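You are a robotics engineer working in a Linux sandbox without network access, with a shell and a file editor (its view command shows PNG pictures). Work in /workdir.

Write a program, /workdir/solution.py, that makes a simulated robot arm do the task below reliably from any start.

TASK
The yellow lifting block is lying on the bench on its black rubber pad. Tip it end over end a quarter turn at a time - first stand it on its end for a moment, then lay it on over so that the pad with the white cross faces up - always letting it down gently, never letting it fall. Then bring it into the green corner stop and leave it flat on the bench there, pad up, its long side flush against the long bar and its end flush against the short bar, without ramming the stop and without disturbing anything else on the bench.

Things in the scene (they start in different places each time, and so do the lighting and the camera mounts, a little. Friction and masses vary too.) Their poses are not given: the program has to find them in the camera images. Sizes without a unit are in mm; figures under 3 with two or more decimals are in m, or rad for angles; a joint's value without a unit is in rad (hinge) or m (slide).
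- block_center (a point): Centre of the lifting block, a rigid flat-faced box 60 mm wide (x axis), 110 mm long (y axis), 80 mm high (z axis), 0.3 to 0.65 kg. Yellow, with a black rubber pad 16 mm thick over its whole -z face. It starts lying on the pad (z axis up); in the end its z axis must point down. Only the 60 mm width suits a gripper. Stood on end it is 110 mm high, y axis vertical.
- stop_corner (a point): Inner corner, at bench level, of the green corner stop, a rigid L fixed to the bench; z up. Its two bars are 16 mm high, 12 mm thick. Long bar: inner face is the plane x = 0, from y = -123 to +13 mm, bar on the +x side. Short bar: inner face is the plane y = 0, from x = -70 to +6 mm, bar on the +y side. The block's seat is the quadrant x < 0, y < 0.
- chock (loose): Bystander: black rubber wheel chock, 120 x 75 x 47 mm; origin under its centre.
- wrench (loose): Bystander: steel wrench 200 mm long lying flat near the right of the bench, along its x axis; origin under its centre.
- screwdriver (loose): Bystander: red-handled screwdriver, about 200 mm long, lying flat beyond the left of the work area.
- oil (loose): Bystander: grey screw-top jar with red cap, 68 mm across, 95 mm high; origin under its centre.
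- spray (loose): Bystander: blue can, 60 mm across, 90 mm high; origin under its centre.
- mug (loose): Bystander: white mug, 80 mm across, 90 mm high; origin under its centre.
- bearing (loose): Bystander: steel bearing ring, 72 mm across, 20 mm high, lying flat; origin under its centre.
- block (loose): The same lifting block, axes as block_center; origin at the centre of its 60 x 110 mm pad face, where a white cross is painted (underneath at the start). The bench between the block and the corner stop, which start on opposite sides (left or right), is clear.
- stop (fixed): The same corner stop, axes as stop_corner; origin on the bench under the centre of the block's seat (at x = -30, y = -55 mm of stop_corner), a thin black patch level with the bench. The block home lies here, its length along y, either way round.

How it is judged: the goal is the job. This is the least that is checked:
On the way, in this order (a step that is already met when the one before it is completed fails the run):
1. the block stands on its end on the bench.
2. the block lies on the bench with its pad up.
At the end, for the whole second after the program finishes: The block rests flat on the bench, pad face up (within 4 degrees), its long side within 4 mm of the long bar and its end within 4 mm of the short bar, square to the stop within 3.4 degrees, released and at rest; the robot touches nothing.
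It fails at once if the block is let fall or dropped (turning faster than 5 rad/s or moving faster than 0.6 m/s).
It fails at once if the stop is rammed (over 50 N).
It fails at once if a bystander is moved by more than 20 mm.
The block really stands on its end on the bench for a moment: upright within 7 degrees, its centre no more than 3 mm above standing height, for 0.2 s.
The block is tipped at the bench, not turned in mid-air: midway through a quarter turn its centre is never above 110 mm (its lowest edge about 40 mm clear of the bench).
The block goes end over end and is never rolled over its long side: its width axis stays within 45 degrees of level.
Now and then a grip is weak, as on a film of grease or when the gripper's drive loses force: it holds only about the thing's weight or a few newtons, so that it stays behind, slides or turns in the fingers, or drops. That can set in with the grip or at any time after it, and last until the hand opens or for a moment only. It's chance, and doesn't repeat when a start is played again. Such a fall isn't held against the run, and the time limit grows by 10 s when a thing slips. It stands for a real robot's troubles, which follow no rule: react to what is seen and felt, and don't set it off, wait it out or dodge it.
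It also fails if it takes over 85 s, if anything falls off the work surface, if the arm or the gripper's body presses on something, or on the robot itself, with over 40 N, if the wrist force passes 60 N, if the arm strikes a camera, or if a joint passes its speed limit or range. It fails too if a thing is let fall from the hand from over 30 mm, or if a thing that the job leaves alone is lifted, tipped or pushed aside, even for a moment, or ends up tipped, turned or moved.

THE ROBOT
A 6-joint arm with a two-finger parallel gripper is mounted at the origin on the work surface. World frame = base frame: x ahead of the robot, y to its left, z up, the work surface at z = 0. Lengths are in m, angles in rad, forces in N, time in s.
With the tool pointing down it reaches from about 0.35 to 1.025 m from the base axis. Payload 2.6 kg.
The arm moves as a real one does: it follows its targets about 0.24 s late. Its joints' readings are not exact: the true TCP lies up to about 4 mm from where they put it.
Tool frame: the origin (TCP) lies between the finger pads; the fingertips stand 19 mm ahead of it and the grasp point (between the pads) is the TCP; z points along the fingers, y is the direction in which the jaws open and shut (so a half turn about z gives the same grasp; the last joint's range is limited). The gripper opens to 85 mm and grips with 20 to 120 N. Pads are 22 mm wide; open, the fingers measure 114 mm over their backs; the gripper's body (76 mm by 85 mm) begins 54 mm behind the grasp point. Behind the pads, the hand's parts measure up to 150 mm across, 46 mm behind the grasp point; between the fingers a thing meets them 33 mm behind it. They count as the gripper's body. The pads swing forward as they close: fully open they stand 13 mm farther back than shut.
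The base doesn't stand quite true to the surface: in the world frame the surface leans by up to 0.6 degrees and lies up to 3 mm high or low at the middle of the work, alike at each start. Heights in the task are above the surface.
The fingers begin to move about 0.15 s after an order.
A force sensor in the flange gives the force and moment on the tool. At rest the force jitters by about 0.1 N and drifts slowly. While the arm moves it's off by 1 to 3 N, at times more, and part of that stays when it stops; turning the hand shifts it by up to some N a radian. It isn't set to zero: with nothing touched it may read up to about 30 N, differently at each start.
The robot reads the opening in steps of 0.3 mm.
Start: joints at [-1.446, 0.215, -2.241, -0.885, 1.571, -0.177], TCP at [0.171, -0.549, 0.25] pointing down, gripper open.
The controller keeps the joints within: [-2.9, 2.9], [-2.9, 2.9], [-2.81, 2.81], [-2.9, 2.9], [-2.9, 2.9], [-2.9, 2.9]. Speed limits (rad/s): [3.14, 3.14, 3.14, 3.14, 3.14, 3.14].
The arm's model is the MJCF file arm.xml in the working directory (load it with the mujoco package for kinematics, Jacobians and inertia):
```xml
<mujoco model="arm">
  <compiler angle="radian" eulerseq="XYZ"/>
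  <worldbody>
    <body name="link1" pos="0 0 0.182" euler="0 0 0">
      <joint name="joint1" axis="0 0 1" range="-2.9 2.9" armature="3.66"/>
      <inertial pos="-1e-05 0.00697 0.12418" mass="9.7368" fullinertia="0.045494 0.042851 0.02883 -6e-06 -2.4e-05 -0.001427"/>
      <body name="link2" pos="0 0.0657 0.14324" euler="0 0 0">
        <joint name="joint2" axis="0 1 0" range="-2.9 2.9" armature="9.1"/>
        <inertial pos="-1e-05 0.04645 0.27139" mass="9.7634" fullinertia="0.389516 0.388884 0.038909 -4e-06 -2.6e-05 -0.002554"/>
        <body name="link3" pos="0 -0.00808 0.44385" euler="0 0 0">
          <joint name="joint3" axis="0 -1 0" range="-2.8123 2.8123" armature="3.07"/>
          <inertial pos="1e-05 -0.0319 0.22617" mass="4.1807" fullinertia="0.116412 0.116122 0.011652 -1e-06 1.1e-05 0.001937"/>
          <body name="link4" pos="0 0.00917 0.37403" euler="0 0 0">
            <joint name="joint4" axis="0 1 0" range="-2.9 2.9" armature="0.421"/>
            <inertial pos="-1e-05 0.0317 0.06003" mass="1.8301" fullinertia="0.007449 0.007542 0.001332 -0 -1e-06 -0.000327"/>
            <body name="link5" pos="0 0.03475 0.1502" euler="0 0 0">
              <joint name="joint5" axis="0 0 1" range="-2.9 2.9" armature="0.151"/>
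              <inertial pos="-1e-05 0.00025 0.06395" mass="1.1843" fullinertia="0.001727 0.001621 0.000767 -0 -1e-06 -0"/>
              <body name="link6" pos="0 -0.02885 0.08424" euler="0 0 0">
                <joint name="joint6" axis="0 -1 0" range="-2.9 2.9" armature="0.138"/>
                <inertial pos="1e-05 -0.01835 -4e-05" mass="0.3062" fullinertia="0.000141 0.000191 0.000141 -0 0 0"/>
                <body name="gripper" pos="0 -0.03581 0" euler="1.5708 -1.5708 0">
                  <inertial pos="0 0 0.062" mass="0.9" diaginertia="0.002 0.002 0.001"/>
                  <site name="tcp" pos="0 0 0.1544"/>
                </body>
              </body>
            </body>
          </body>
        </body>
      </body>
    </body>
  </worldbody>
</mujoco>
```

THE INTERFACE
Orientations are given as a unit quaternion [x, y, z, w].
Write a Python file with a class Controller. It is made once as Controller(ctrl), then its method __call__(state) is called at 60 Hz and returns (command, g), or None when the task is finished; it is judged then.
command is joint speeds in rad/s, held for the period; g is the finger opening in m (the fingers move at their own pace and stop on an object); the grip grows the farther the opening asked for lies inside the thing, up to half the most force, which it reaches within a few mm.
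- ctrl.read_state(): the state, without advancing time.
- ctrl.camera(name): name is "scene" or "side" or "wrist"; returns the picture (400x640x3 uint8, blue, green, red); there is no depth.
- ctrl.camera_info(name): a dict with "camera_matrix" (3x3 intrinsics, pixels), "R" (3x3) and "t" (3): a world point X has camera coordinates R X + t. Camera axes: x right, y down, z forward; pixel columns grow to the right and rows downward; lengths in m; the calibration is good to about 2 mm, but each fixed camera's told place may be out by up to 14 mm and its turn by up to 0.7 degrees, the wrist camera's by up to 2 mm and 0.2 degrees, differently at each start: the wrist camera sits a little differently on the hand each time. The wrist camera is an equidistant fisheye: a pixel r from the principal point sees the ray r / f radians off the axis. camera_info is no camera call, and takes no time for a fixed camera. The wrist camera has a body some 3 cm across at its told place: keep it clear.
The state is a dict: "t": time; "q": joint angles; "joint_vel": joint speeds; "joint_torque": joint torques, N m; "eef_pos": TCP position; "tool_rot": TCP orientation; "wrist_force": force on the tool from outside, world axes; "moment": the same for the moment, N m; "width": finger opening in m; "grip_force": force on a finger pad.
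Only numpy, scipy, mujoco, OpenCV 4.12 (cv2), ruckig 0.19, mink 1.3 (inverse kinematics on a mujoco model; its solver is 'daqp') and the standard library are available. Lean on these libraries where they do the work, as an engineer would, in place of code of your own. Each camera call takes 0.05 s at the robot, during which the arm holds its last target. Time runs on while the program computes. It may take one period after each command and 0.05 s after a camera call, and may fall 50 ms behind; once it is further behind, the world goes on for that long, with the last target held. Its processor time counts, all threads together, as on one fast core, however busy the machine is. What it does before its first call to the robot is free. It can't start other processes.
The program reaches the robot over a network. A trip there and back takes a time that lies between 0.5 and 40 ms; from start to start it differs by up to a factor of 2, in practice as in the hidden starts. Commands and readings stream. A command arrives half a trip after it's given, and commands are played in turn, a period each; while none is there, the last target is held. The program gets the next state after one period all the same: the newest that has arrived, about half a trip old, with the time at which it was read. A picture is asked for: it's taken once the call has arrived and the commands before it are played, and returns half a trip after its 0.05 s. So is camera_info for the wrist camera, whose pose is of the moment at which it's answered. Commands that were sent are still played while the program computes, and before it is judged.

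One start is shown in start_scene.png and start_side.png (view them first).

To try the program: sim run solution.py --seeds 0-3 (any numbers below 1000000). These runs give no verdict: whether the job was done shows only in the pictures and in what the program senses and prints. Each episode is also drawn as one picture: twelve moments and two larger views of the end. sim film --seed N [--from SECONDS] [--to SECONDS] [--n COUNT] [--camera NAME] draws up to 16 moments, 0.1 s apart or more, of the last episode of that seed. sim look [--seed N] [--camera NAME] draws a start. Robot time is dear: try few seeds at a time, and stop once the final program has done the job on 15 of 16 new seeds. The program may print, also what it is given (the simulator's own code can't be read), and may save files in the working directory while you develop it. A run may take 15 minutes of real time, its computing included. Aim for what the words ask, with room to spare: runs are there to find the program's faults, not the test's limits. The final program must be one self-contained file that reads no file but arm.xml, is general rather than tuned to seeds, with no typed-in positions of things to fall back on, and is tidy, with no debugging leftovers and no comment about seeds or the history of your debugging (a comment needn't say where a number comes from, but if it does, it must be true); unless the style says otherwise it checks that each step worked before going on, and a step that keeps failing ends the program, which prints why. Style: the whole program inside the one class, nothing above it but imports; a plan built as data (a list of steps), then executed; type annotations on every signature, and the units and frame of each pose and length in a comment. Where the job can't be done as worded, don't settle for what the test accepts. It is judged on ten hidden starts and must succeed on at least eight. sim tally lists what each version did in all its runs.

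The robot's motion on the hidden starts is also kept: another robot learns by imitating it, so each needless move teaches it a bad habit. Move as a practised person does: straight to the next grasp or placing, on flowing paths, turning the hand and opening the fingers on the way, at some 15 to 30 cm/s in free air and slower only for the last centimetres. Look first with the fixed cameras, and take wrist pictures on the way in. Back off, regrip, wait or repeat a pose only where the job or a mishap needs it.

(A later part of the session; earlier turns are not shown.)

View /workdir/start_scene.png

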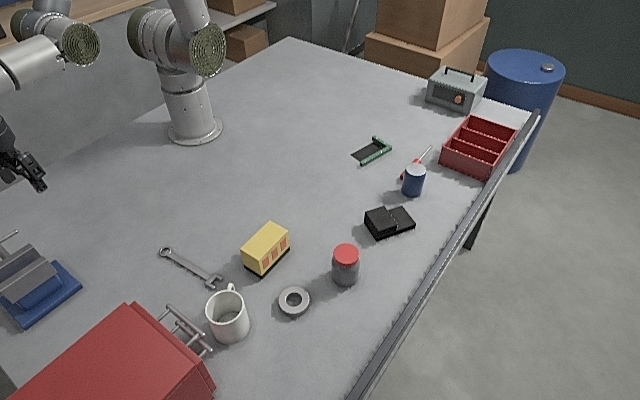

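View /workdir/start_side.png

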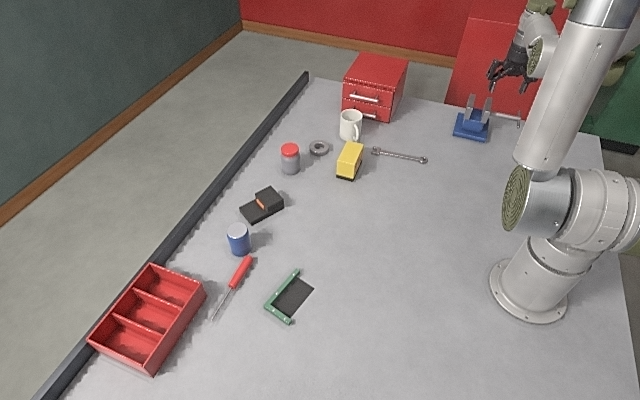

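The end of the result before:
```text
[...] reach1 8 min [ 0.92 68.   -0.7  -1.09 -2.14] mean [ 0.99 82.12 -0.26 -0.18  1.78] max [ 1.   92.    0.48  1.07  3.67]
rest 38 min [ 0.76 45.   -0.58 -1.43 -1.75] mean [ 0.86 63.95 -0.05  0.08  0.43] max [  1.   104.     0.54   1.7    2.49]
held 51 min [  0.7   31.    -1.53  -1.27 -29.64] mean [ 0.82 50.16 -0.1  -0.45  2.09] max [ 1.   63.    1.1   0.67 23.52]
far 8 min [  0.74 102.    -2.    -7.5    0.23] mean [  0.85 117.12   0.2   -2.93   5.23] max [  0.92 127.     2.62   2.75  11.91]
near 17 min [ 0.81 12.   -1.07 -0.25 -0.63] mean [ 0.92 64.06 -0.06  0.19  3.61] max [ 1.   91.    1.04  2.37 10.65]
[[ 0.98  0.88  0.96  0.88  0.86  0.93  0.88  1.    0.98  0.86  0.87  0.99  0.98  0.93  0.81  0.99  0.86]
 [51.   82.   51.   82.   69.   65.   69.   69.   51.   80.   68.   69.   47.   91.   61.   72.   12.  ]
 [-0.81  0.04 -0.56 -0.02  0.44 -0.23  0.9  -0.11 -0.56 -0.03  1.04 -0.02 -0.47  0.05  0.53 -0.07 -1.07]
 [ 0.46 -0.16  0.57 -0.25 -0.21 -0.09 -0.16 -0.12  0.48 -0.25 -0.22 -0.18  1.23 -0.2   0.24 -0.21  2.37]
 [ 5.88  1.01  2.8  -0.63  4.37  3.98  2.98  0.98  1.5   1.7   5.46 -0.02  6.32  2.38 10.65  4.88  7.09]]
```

```bash
cd /workdir; sim run solution.py --seeds 100-107
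```

```text
seed 100: ran (20.18 s)
  peaks (forces smoothed over 0.04 s; joint_speed as a share of its limit): {'wrist_N': 17.34, 'joint_speed': 0.47}
  printed:
    done: the block lies pad up in the stop, 0.5 and 1.0 mm off the bars, -0.2 deg askew
seed 101: ran (21.33 s)
  peaks (forces smoothed over 0.04 s; joint_speed as a share of its limit): {'wrist_N': 8.03, 'joint_speed': 0.47}
  printed:
    done: the block lies pad up in the stop, 1.8 and 1.1 mm off the bars, 0.1 deg askew
seed 102: ran (20.18 s)
  peaks (forces smoothed over 0.04 s; joint_speed as a share of its limit): {'wrist_N': 17.11, 'joint_speed': 0.48}
  printed:
    done: the block lies pad up in the stop, 0.9 and 1.5 mm off the bars, 0.5 deg askew
seed 103: ran (21.32 s, 0.05 s of it while the program computed)
  peaks (forces smoothed over 0.04 s; joint_speed as a share of its limit): {'wrist_N': 18.9, 'joint_speed': 0.46}
  printed:
    done: the block lies pad up in the stop, 1.3 and -0.4 mm off the bars, -0.1 deg askew
seed 104: ran (20.36 s)
  peaks (forces smoothed over 0.04 s; joint_speed as a share of its limit): {'wrist_N': 15.55, 'joint_speed': 0.47}
  printed:
    done: the block lies pad up in the stop, 0.2 and 1.0 mm off the bars, 0.1 deg askew
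seed 105: ran (20.15 s)
  peaks (forces smoothed over 0.04 s; joint_speed as a share of its limit): {'wrist_N': 16.1, 'joint_speed': 0.48}
  printed:
    done: the block lies pad up in the stop, 0.1 and 0.8 mm off the bars, -0.3 deg askew
seed 106: ran (21.42 s, 0.05 s of it while the program computed)
  peaks (forces smoothed over 0.04 s; joint_speed as a share of its limit): {'wrist_N': 21.12, 'joint_speed': 0.47}
  printed:
    done: the block lies pad up in the stop, 1.2 and 0.6 mm off the bars, 0.0 deg askew
seed 107: ran (19.96 s, 0.05 s of it while the program computed)
  peaks (forces smoothed over 0.04 s; joint_speed as a share of its limit): {'wrist_N': 13.56, 'joint_speed': 0.49}
  printed:
    done: the block lies pad up in the stop, 0.4 and 1.3 mm off the bars, 0.1 deg askew
seed 100 drawn, picture: /workdir/pics/film_50_100.png
seed 101 drawn, picture: /workdir/pics/film_50_101.png
seed 102 drawn, picture: /workdir/pics/film_50_102.png
seed 103 drawn, picture: /workdir/pics/film_50_103.png
seed 104 drawn, picture: /workdir/pics/film_50_104.png
seed 105 drawn, picture: /workdir/pics/film_50_105.png
seed 106 drawn, picture: /workdir/pics/film_50_106.png
seed 107 drawn, picture: /workdir/pics/film_50_107.png
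8 run
```

```bash
cd /workdir; sim film --seed 103 --from 5 --to 15 --n 16 --camera side; sim film --seed 100 --from 2.5 --to 13 --n 16 --camera scene
```

View /workdir/pics/film_50_106.png

```text
picture: /workdir/pics/part_0_103.png
picture: /workdir/pics/part_1_100.png
```

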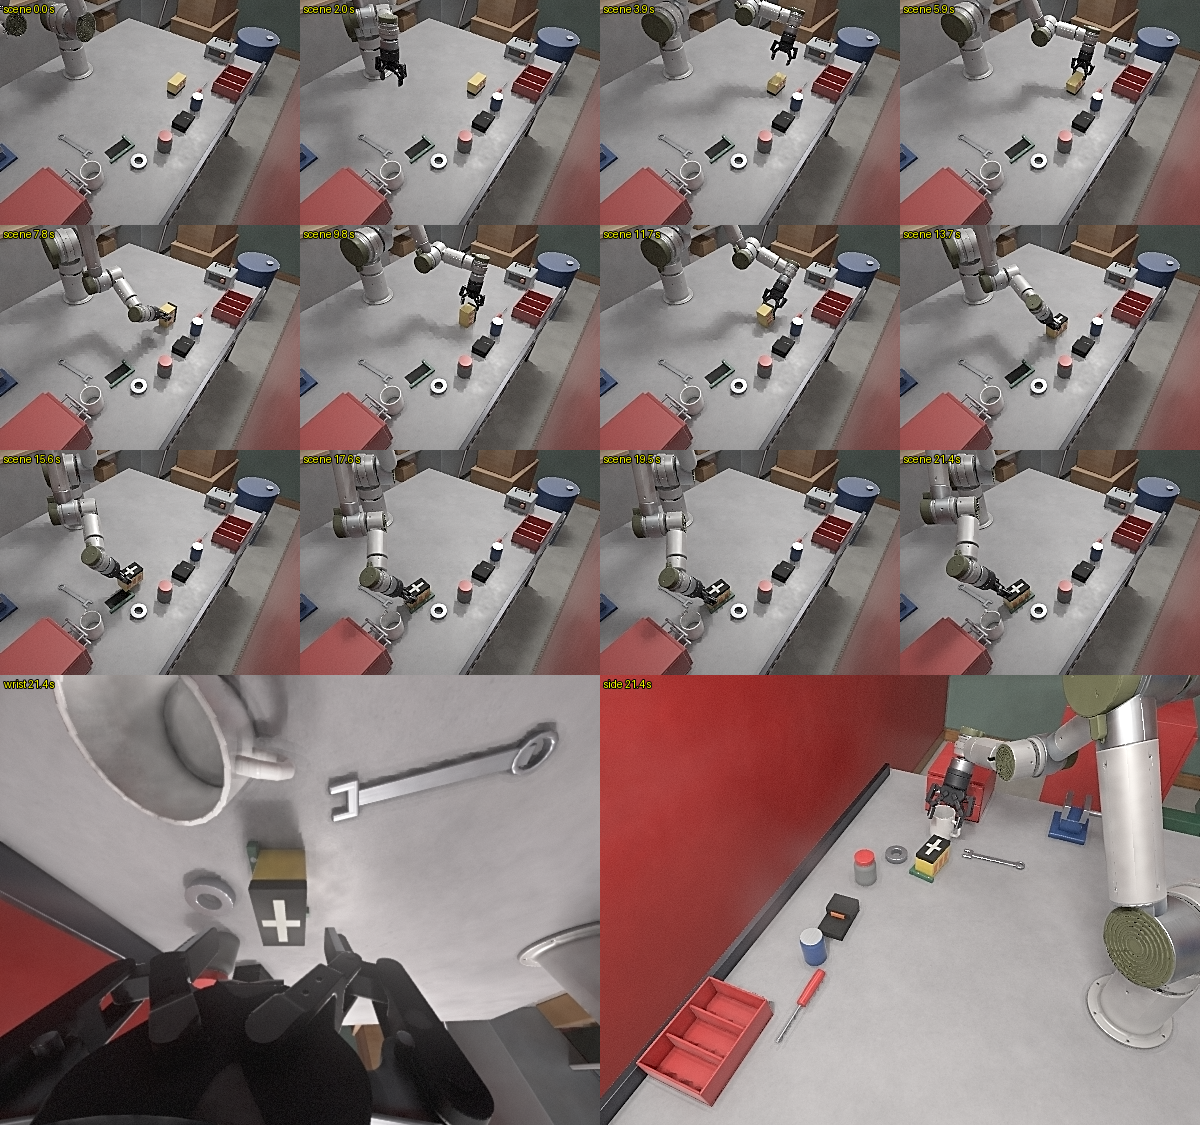

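View /workdir/pics/part_0_103.png

```bash
cd /workdir; sim run solution.py --seeds 108-115 | grep -v drawn
```

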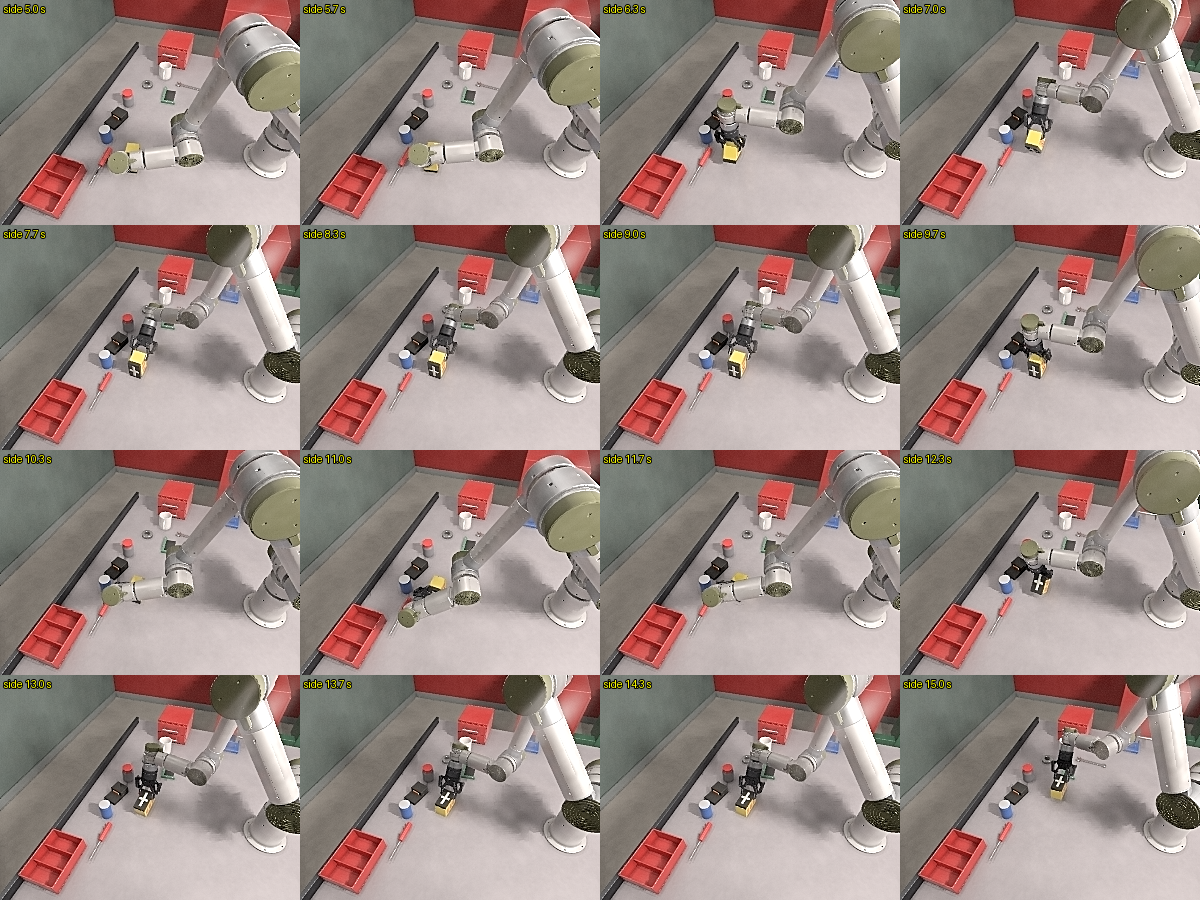

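```text
seed 108: ran (19.7 s)
  peaks (forces smoothed over 0.04 s; joint_speed as a share of its limit): {'wrist_N': 10.62, 'joint_speed': 0.47}
  printed:
    done: the block lies pad up in the stop, 1.2 and 1.2 mm off the bars, -0.2 deg askew
seed 109: ran (21.18 s)
  peaks (forces smoothed over 0.04 s; joint_speed as a share of its limit): {'wrist_N': 19.1, 'joint_speed': 0.46}
  printed:
    done: the block lies pad up in the stop, 1.6 and 0.7 mm off the bars, -0.7 deg askew
seed 110: ran (21.78 s)
  peaks (forces smoothed over 0.04 s; joint_speed as a share of its limit): {'wrist_N': 18.07, 'joint_speed': 0.46}
  printed:
    done: the block lies pad up in the stop, 2.1 and 0.8 mm off the bars, -0.1 deg askew
seed 111: ran (19.78 s, 0.05 s of it while the program computed)
  peaks (forces smoothed over 0.04 s; joint_speed as a share of its limit): {'wrist_N': 11.97, 'joint_speed': 0.47}
  printed:
    done: the block lies pad up in the stop, 0.8 and 1.0 mm off the bars, 0.1 deg askew
seed 112: ran (19.96 s)
  peaks (forces smoothed over 0.04 s; joint_speed as a share of its limit): {'wrist_N': 15.0, 'joint_speed': 0.48}
  printed:
    done: the block lies pad up in the stop, 0.3 and 1.2 mm off the bars, 0.1 deg askew
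seed 113: ran (20.62 s)
  peaks (forces smoothed over 0.04 s; joint_speed as a share of its limit): {'wrist_N': 15.34, 'joint_speed': 0.47}
  printed:
    done: the block lies pad up in the stop, 0.4 and 1.8 mm off the bars, 0.3 deg askew
seed 114: ran (22.69 s)
  peaks (forces smoothed over 0.04 s; joint_speed as a share of its limit): {'wrist_N': 11.77, 'joint_speed': 0.45}
  printed:
    done: the block lies pad up in the stop, 1.7 and -0.7 mm off the bars, -0.0 deg askew
seed 115: ran (20.98 s)
  peaks (forces smoothed over 0.04 s; joint_speed as a share of its limit): {'wrist_N': 16.89, 'joint_speed': 0.44}
  printed:
    done: the block lies pad up in the stop, 1.0 and 0.5 mm off the bars, -0.1 deg askew
8 run
```

```bash
cd /workdir && sim tally | tail -40; ls pics | grep -E '_1(0|1)[0-9]\.png'; python -c "import cv2,glob; f=sorted(glob.glob('pics/film_*_10[0-9].png')); print(f[:2], cv2.imread(f[0]).shape)"
```

```text
versions 1-1: 10 runs
version 2, probe.py: 12 runs, on seeds 0-2,4,6,10-16; peak wrist force 1 N, highest fall 0 mm, largest shift of a thing to be left alone 0 mm
version 3, dev.py: 2 runs, on seeds 0-1; peak wrist force 27 N, highest fall 4 mm, largest shift of a thing to be left alone 0 mm
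version 4, dev.py: 2 runs, on seeds 0-1; peak wrist force 29 N, highest fall 0 mm, largest shift of a thing to be left alone 0 mm
version 5, dev.py: 1 runs, on seeds 0; peak wrist force 23 N, highest fall 0 mm, largest shift of a thing to be left alone 0 mm
version 6, dev.py: 4 runs, on seeds 0,3-5; peak wrist force 21 N, highest fall 0 mm, largest shift of a thing to be left alone 0 mm
version 7, dev.py: 4 runs, on seeds 6-9; peak wrist force 21 N, highest fall 0 mm, largest shift of a thing to be left alone 0 mm
version 8, dev.py: 2 runs, on seeds 10-11; peak wrist force 18 N, highest fall 9 mm, largest shift of a thing to be left alone 0 mm
version 9, dev.py: 2 runs, on seeds 1-2; peak wrist force 36 N, highest fall 9 mm, largest shift of a thing to be left alone 0 mm
version 10, d1.py: 1 runs, on seeds 3; peak wrist force 15 N, highest fall 0 mm, largest shift of a thing to be left alone 0 mm
version 11, d2.py: 1 runs, on seeds 5; peak wrist force 15 N, highest fall 4 mm, largest shift of a thing to be left alone 0 mm
version 12, dev.py: 1 runs, on seeds 12; peak wrist force 22 N, highest fall 0 mm, largest shift of a thing to be left alone 0 mm
version 13, solution.py as it stands: 16 runs, on seeds 100-115; peak wrist force 21 N, highest fall 0 mm, largest shift of a thing to be left alone 0 mm
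film_50_100.png
film_50_101.png
film_50_102.png
film_50_103.png
film_50_104.png
film_50_105.png
film_50_106.png
film_50_107.png
film_58_108.png
film_58_109.png
film_58_110.png
film_58_111.png
film_58_112.png
film_58_113.png
film_58_114.png
film_58_115.png
part_0_103.png
part_1_100.png
['pics/film_50_100.png', 'pics/film_50_101.png'] (1125, 1200, 3)
```

```bash
cd /workdir && python -c "
import cv2,glob,numpy as np
f=sorted(glob.glob('pics/film_5*_1[01][0-9].png'))
for k in range(2):
    ims=[]
    for p in f[8*k:8*k+8]:
        im=cv2.resize(cv2.imread(p)[750:],(960,300)); cv2.putText(im,p[-7:-4],(5,290),0,0.9,(0,0,255),2); ims.append(im)
    cv2.imwrite(f'/tmp/ends{k}.png',np.hstack([np.vstack(ims[:4]),np.vstack(ims[4:])]))
"
```

View /tmp/ends0.png

View /tmp/ends1.png

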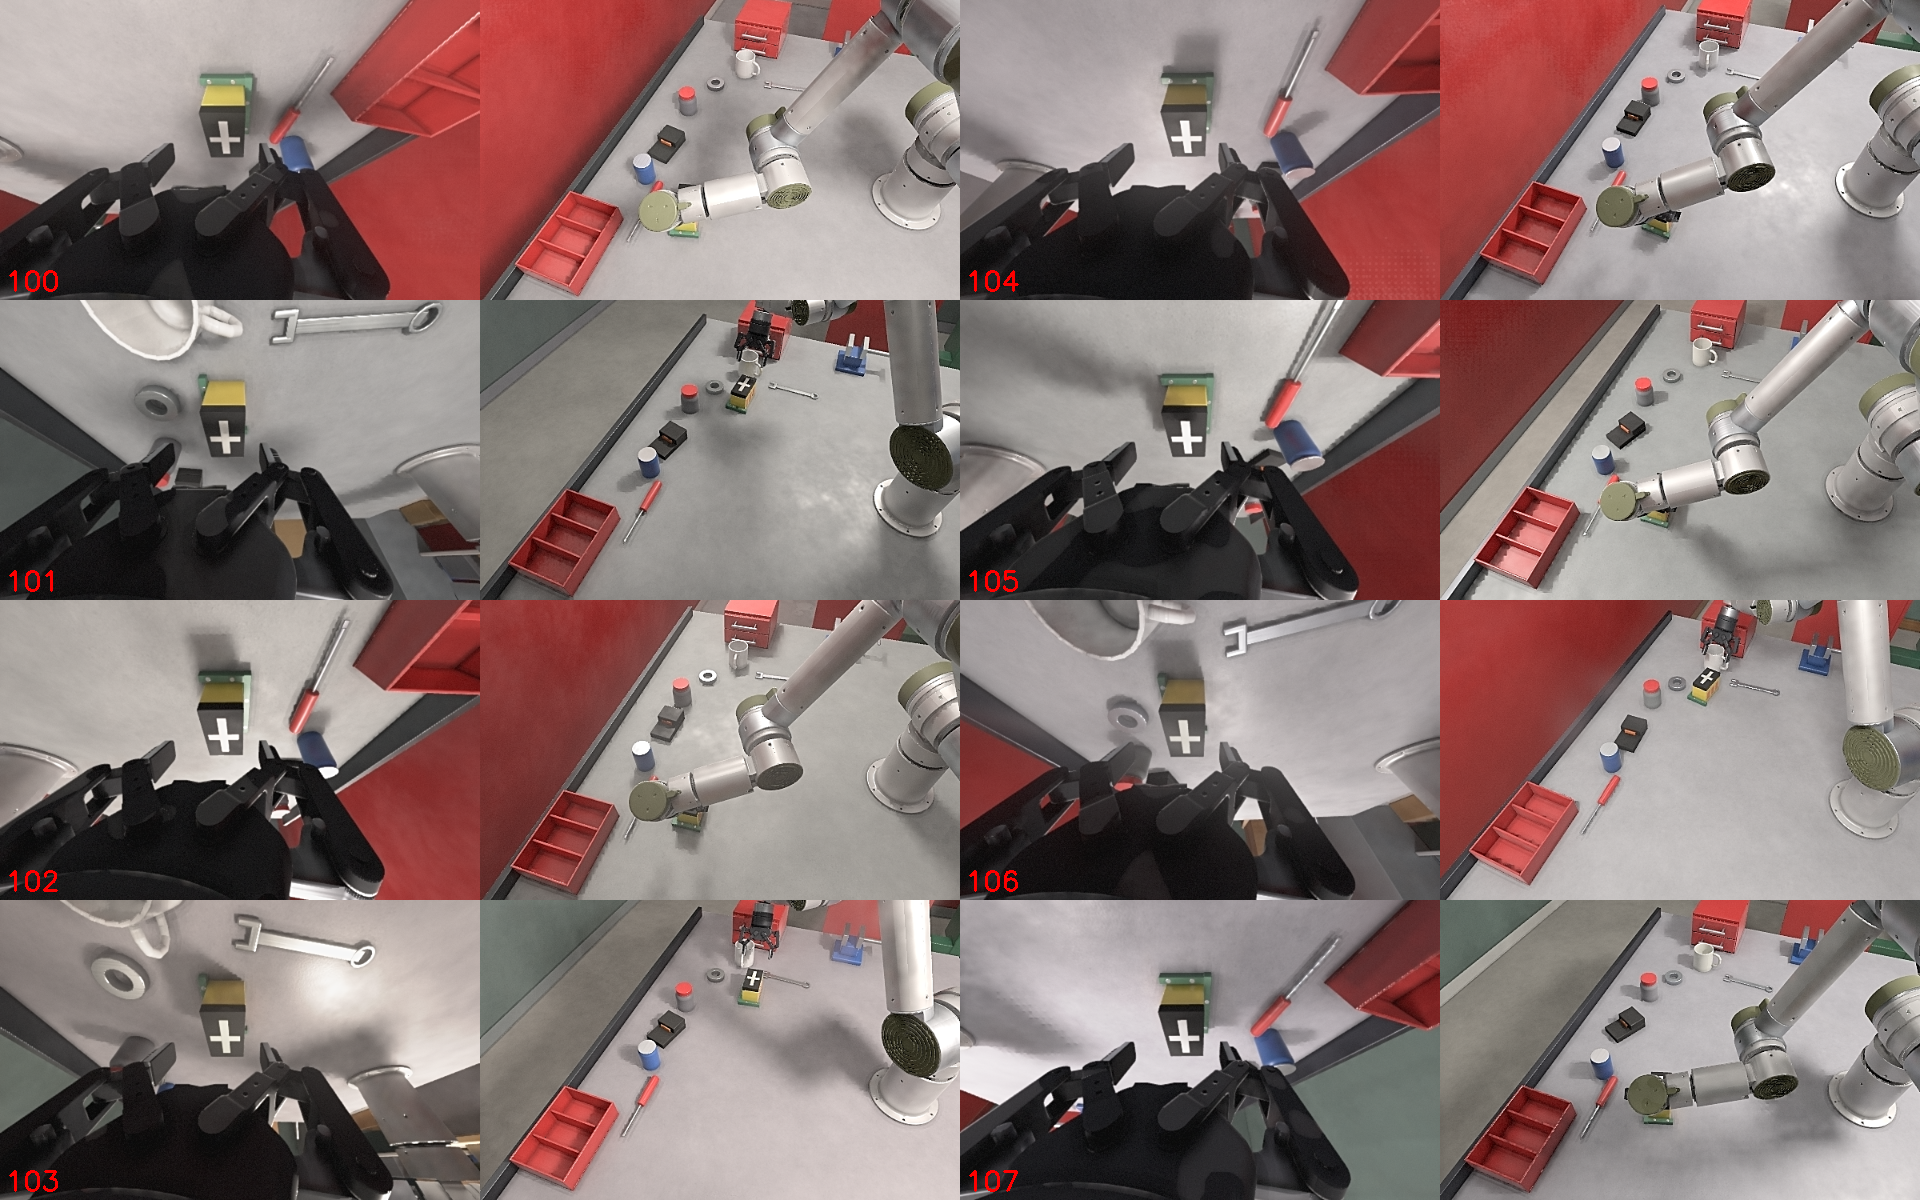

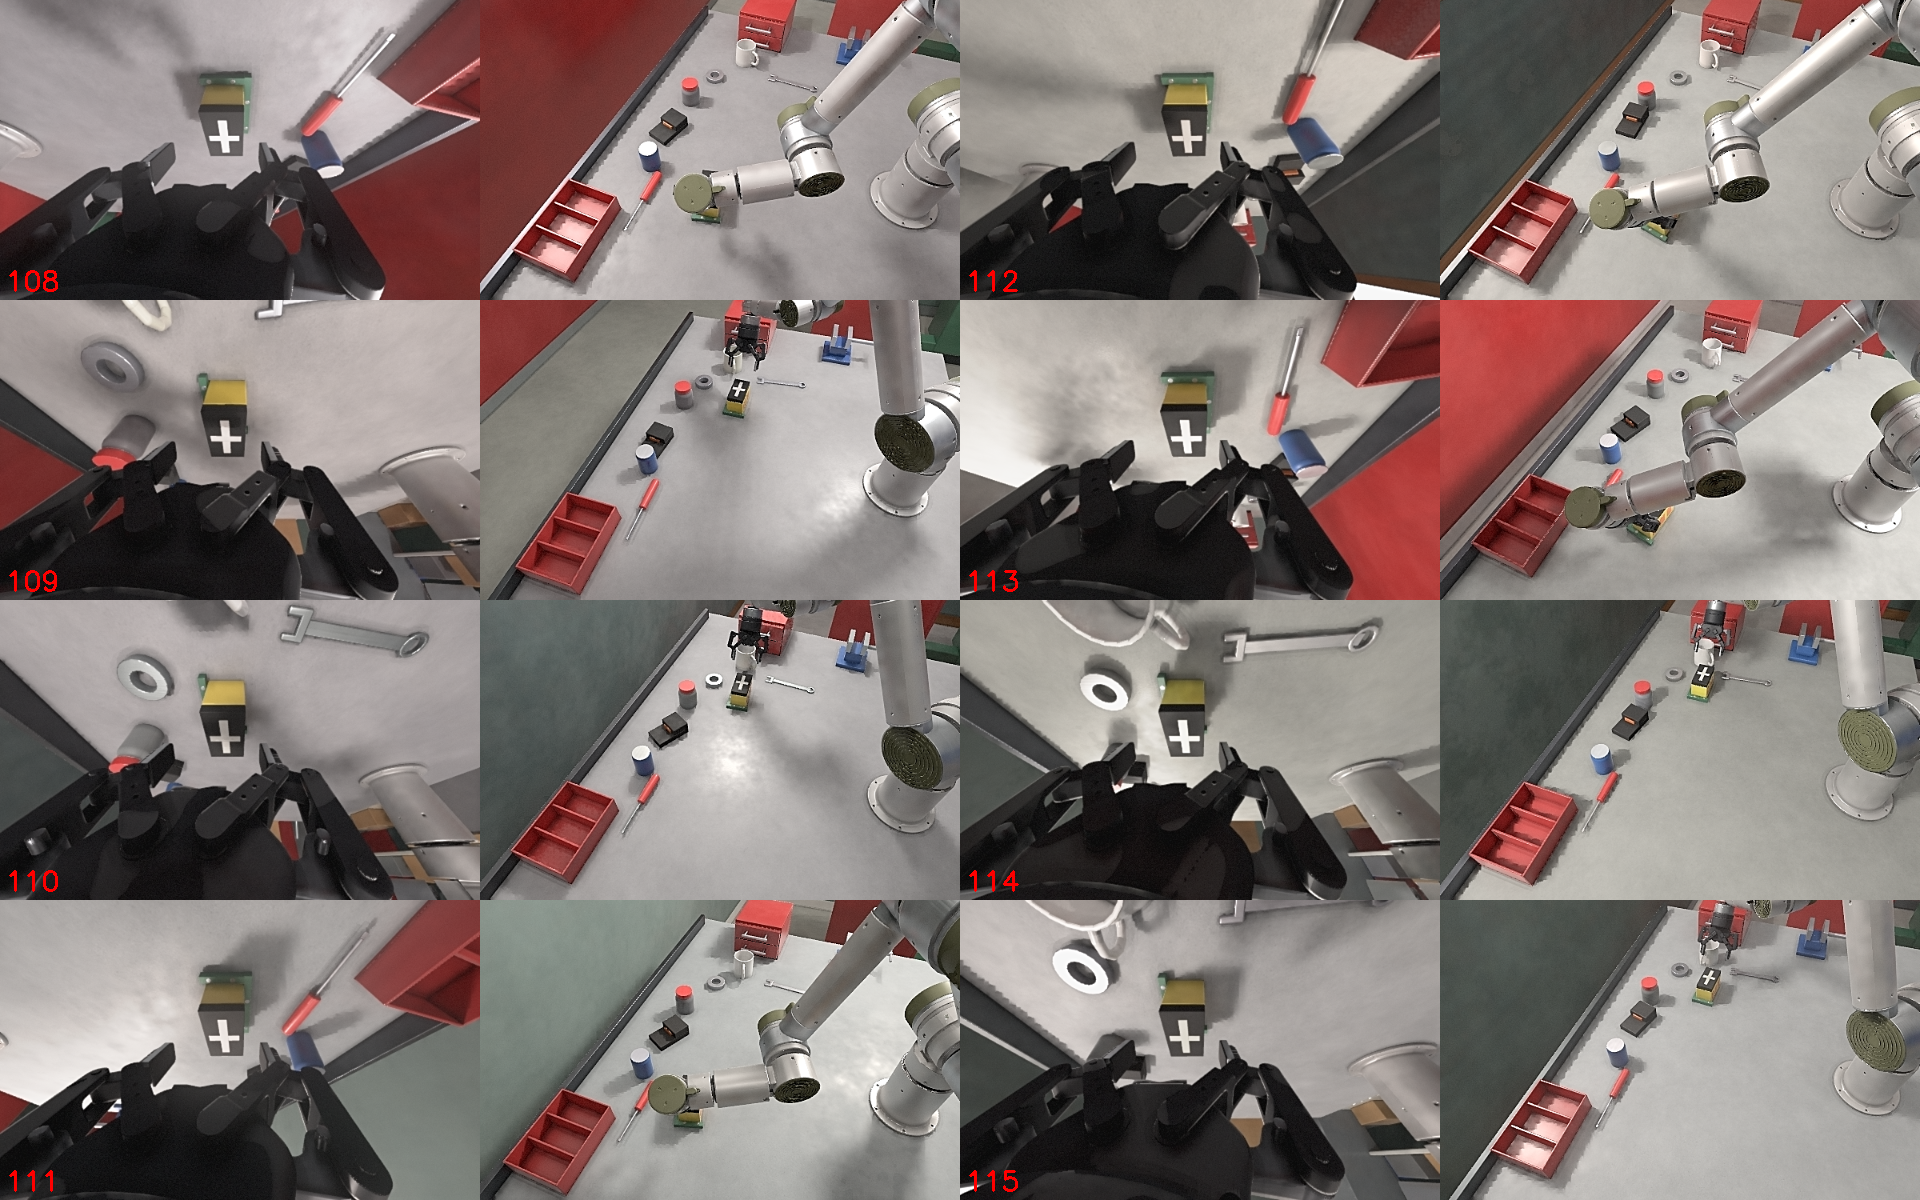

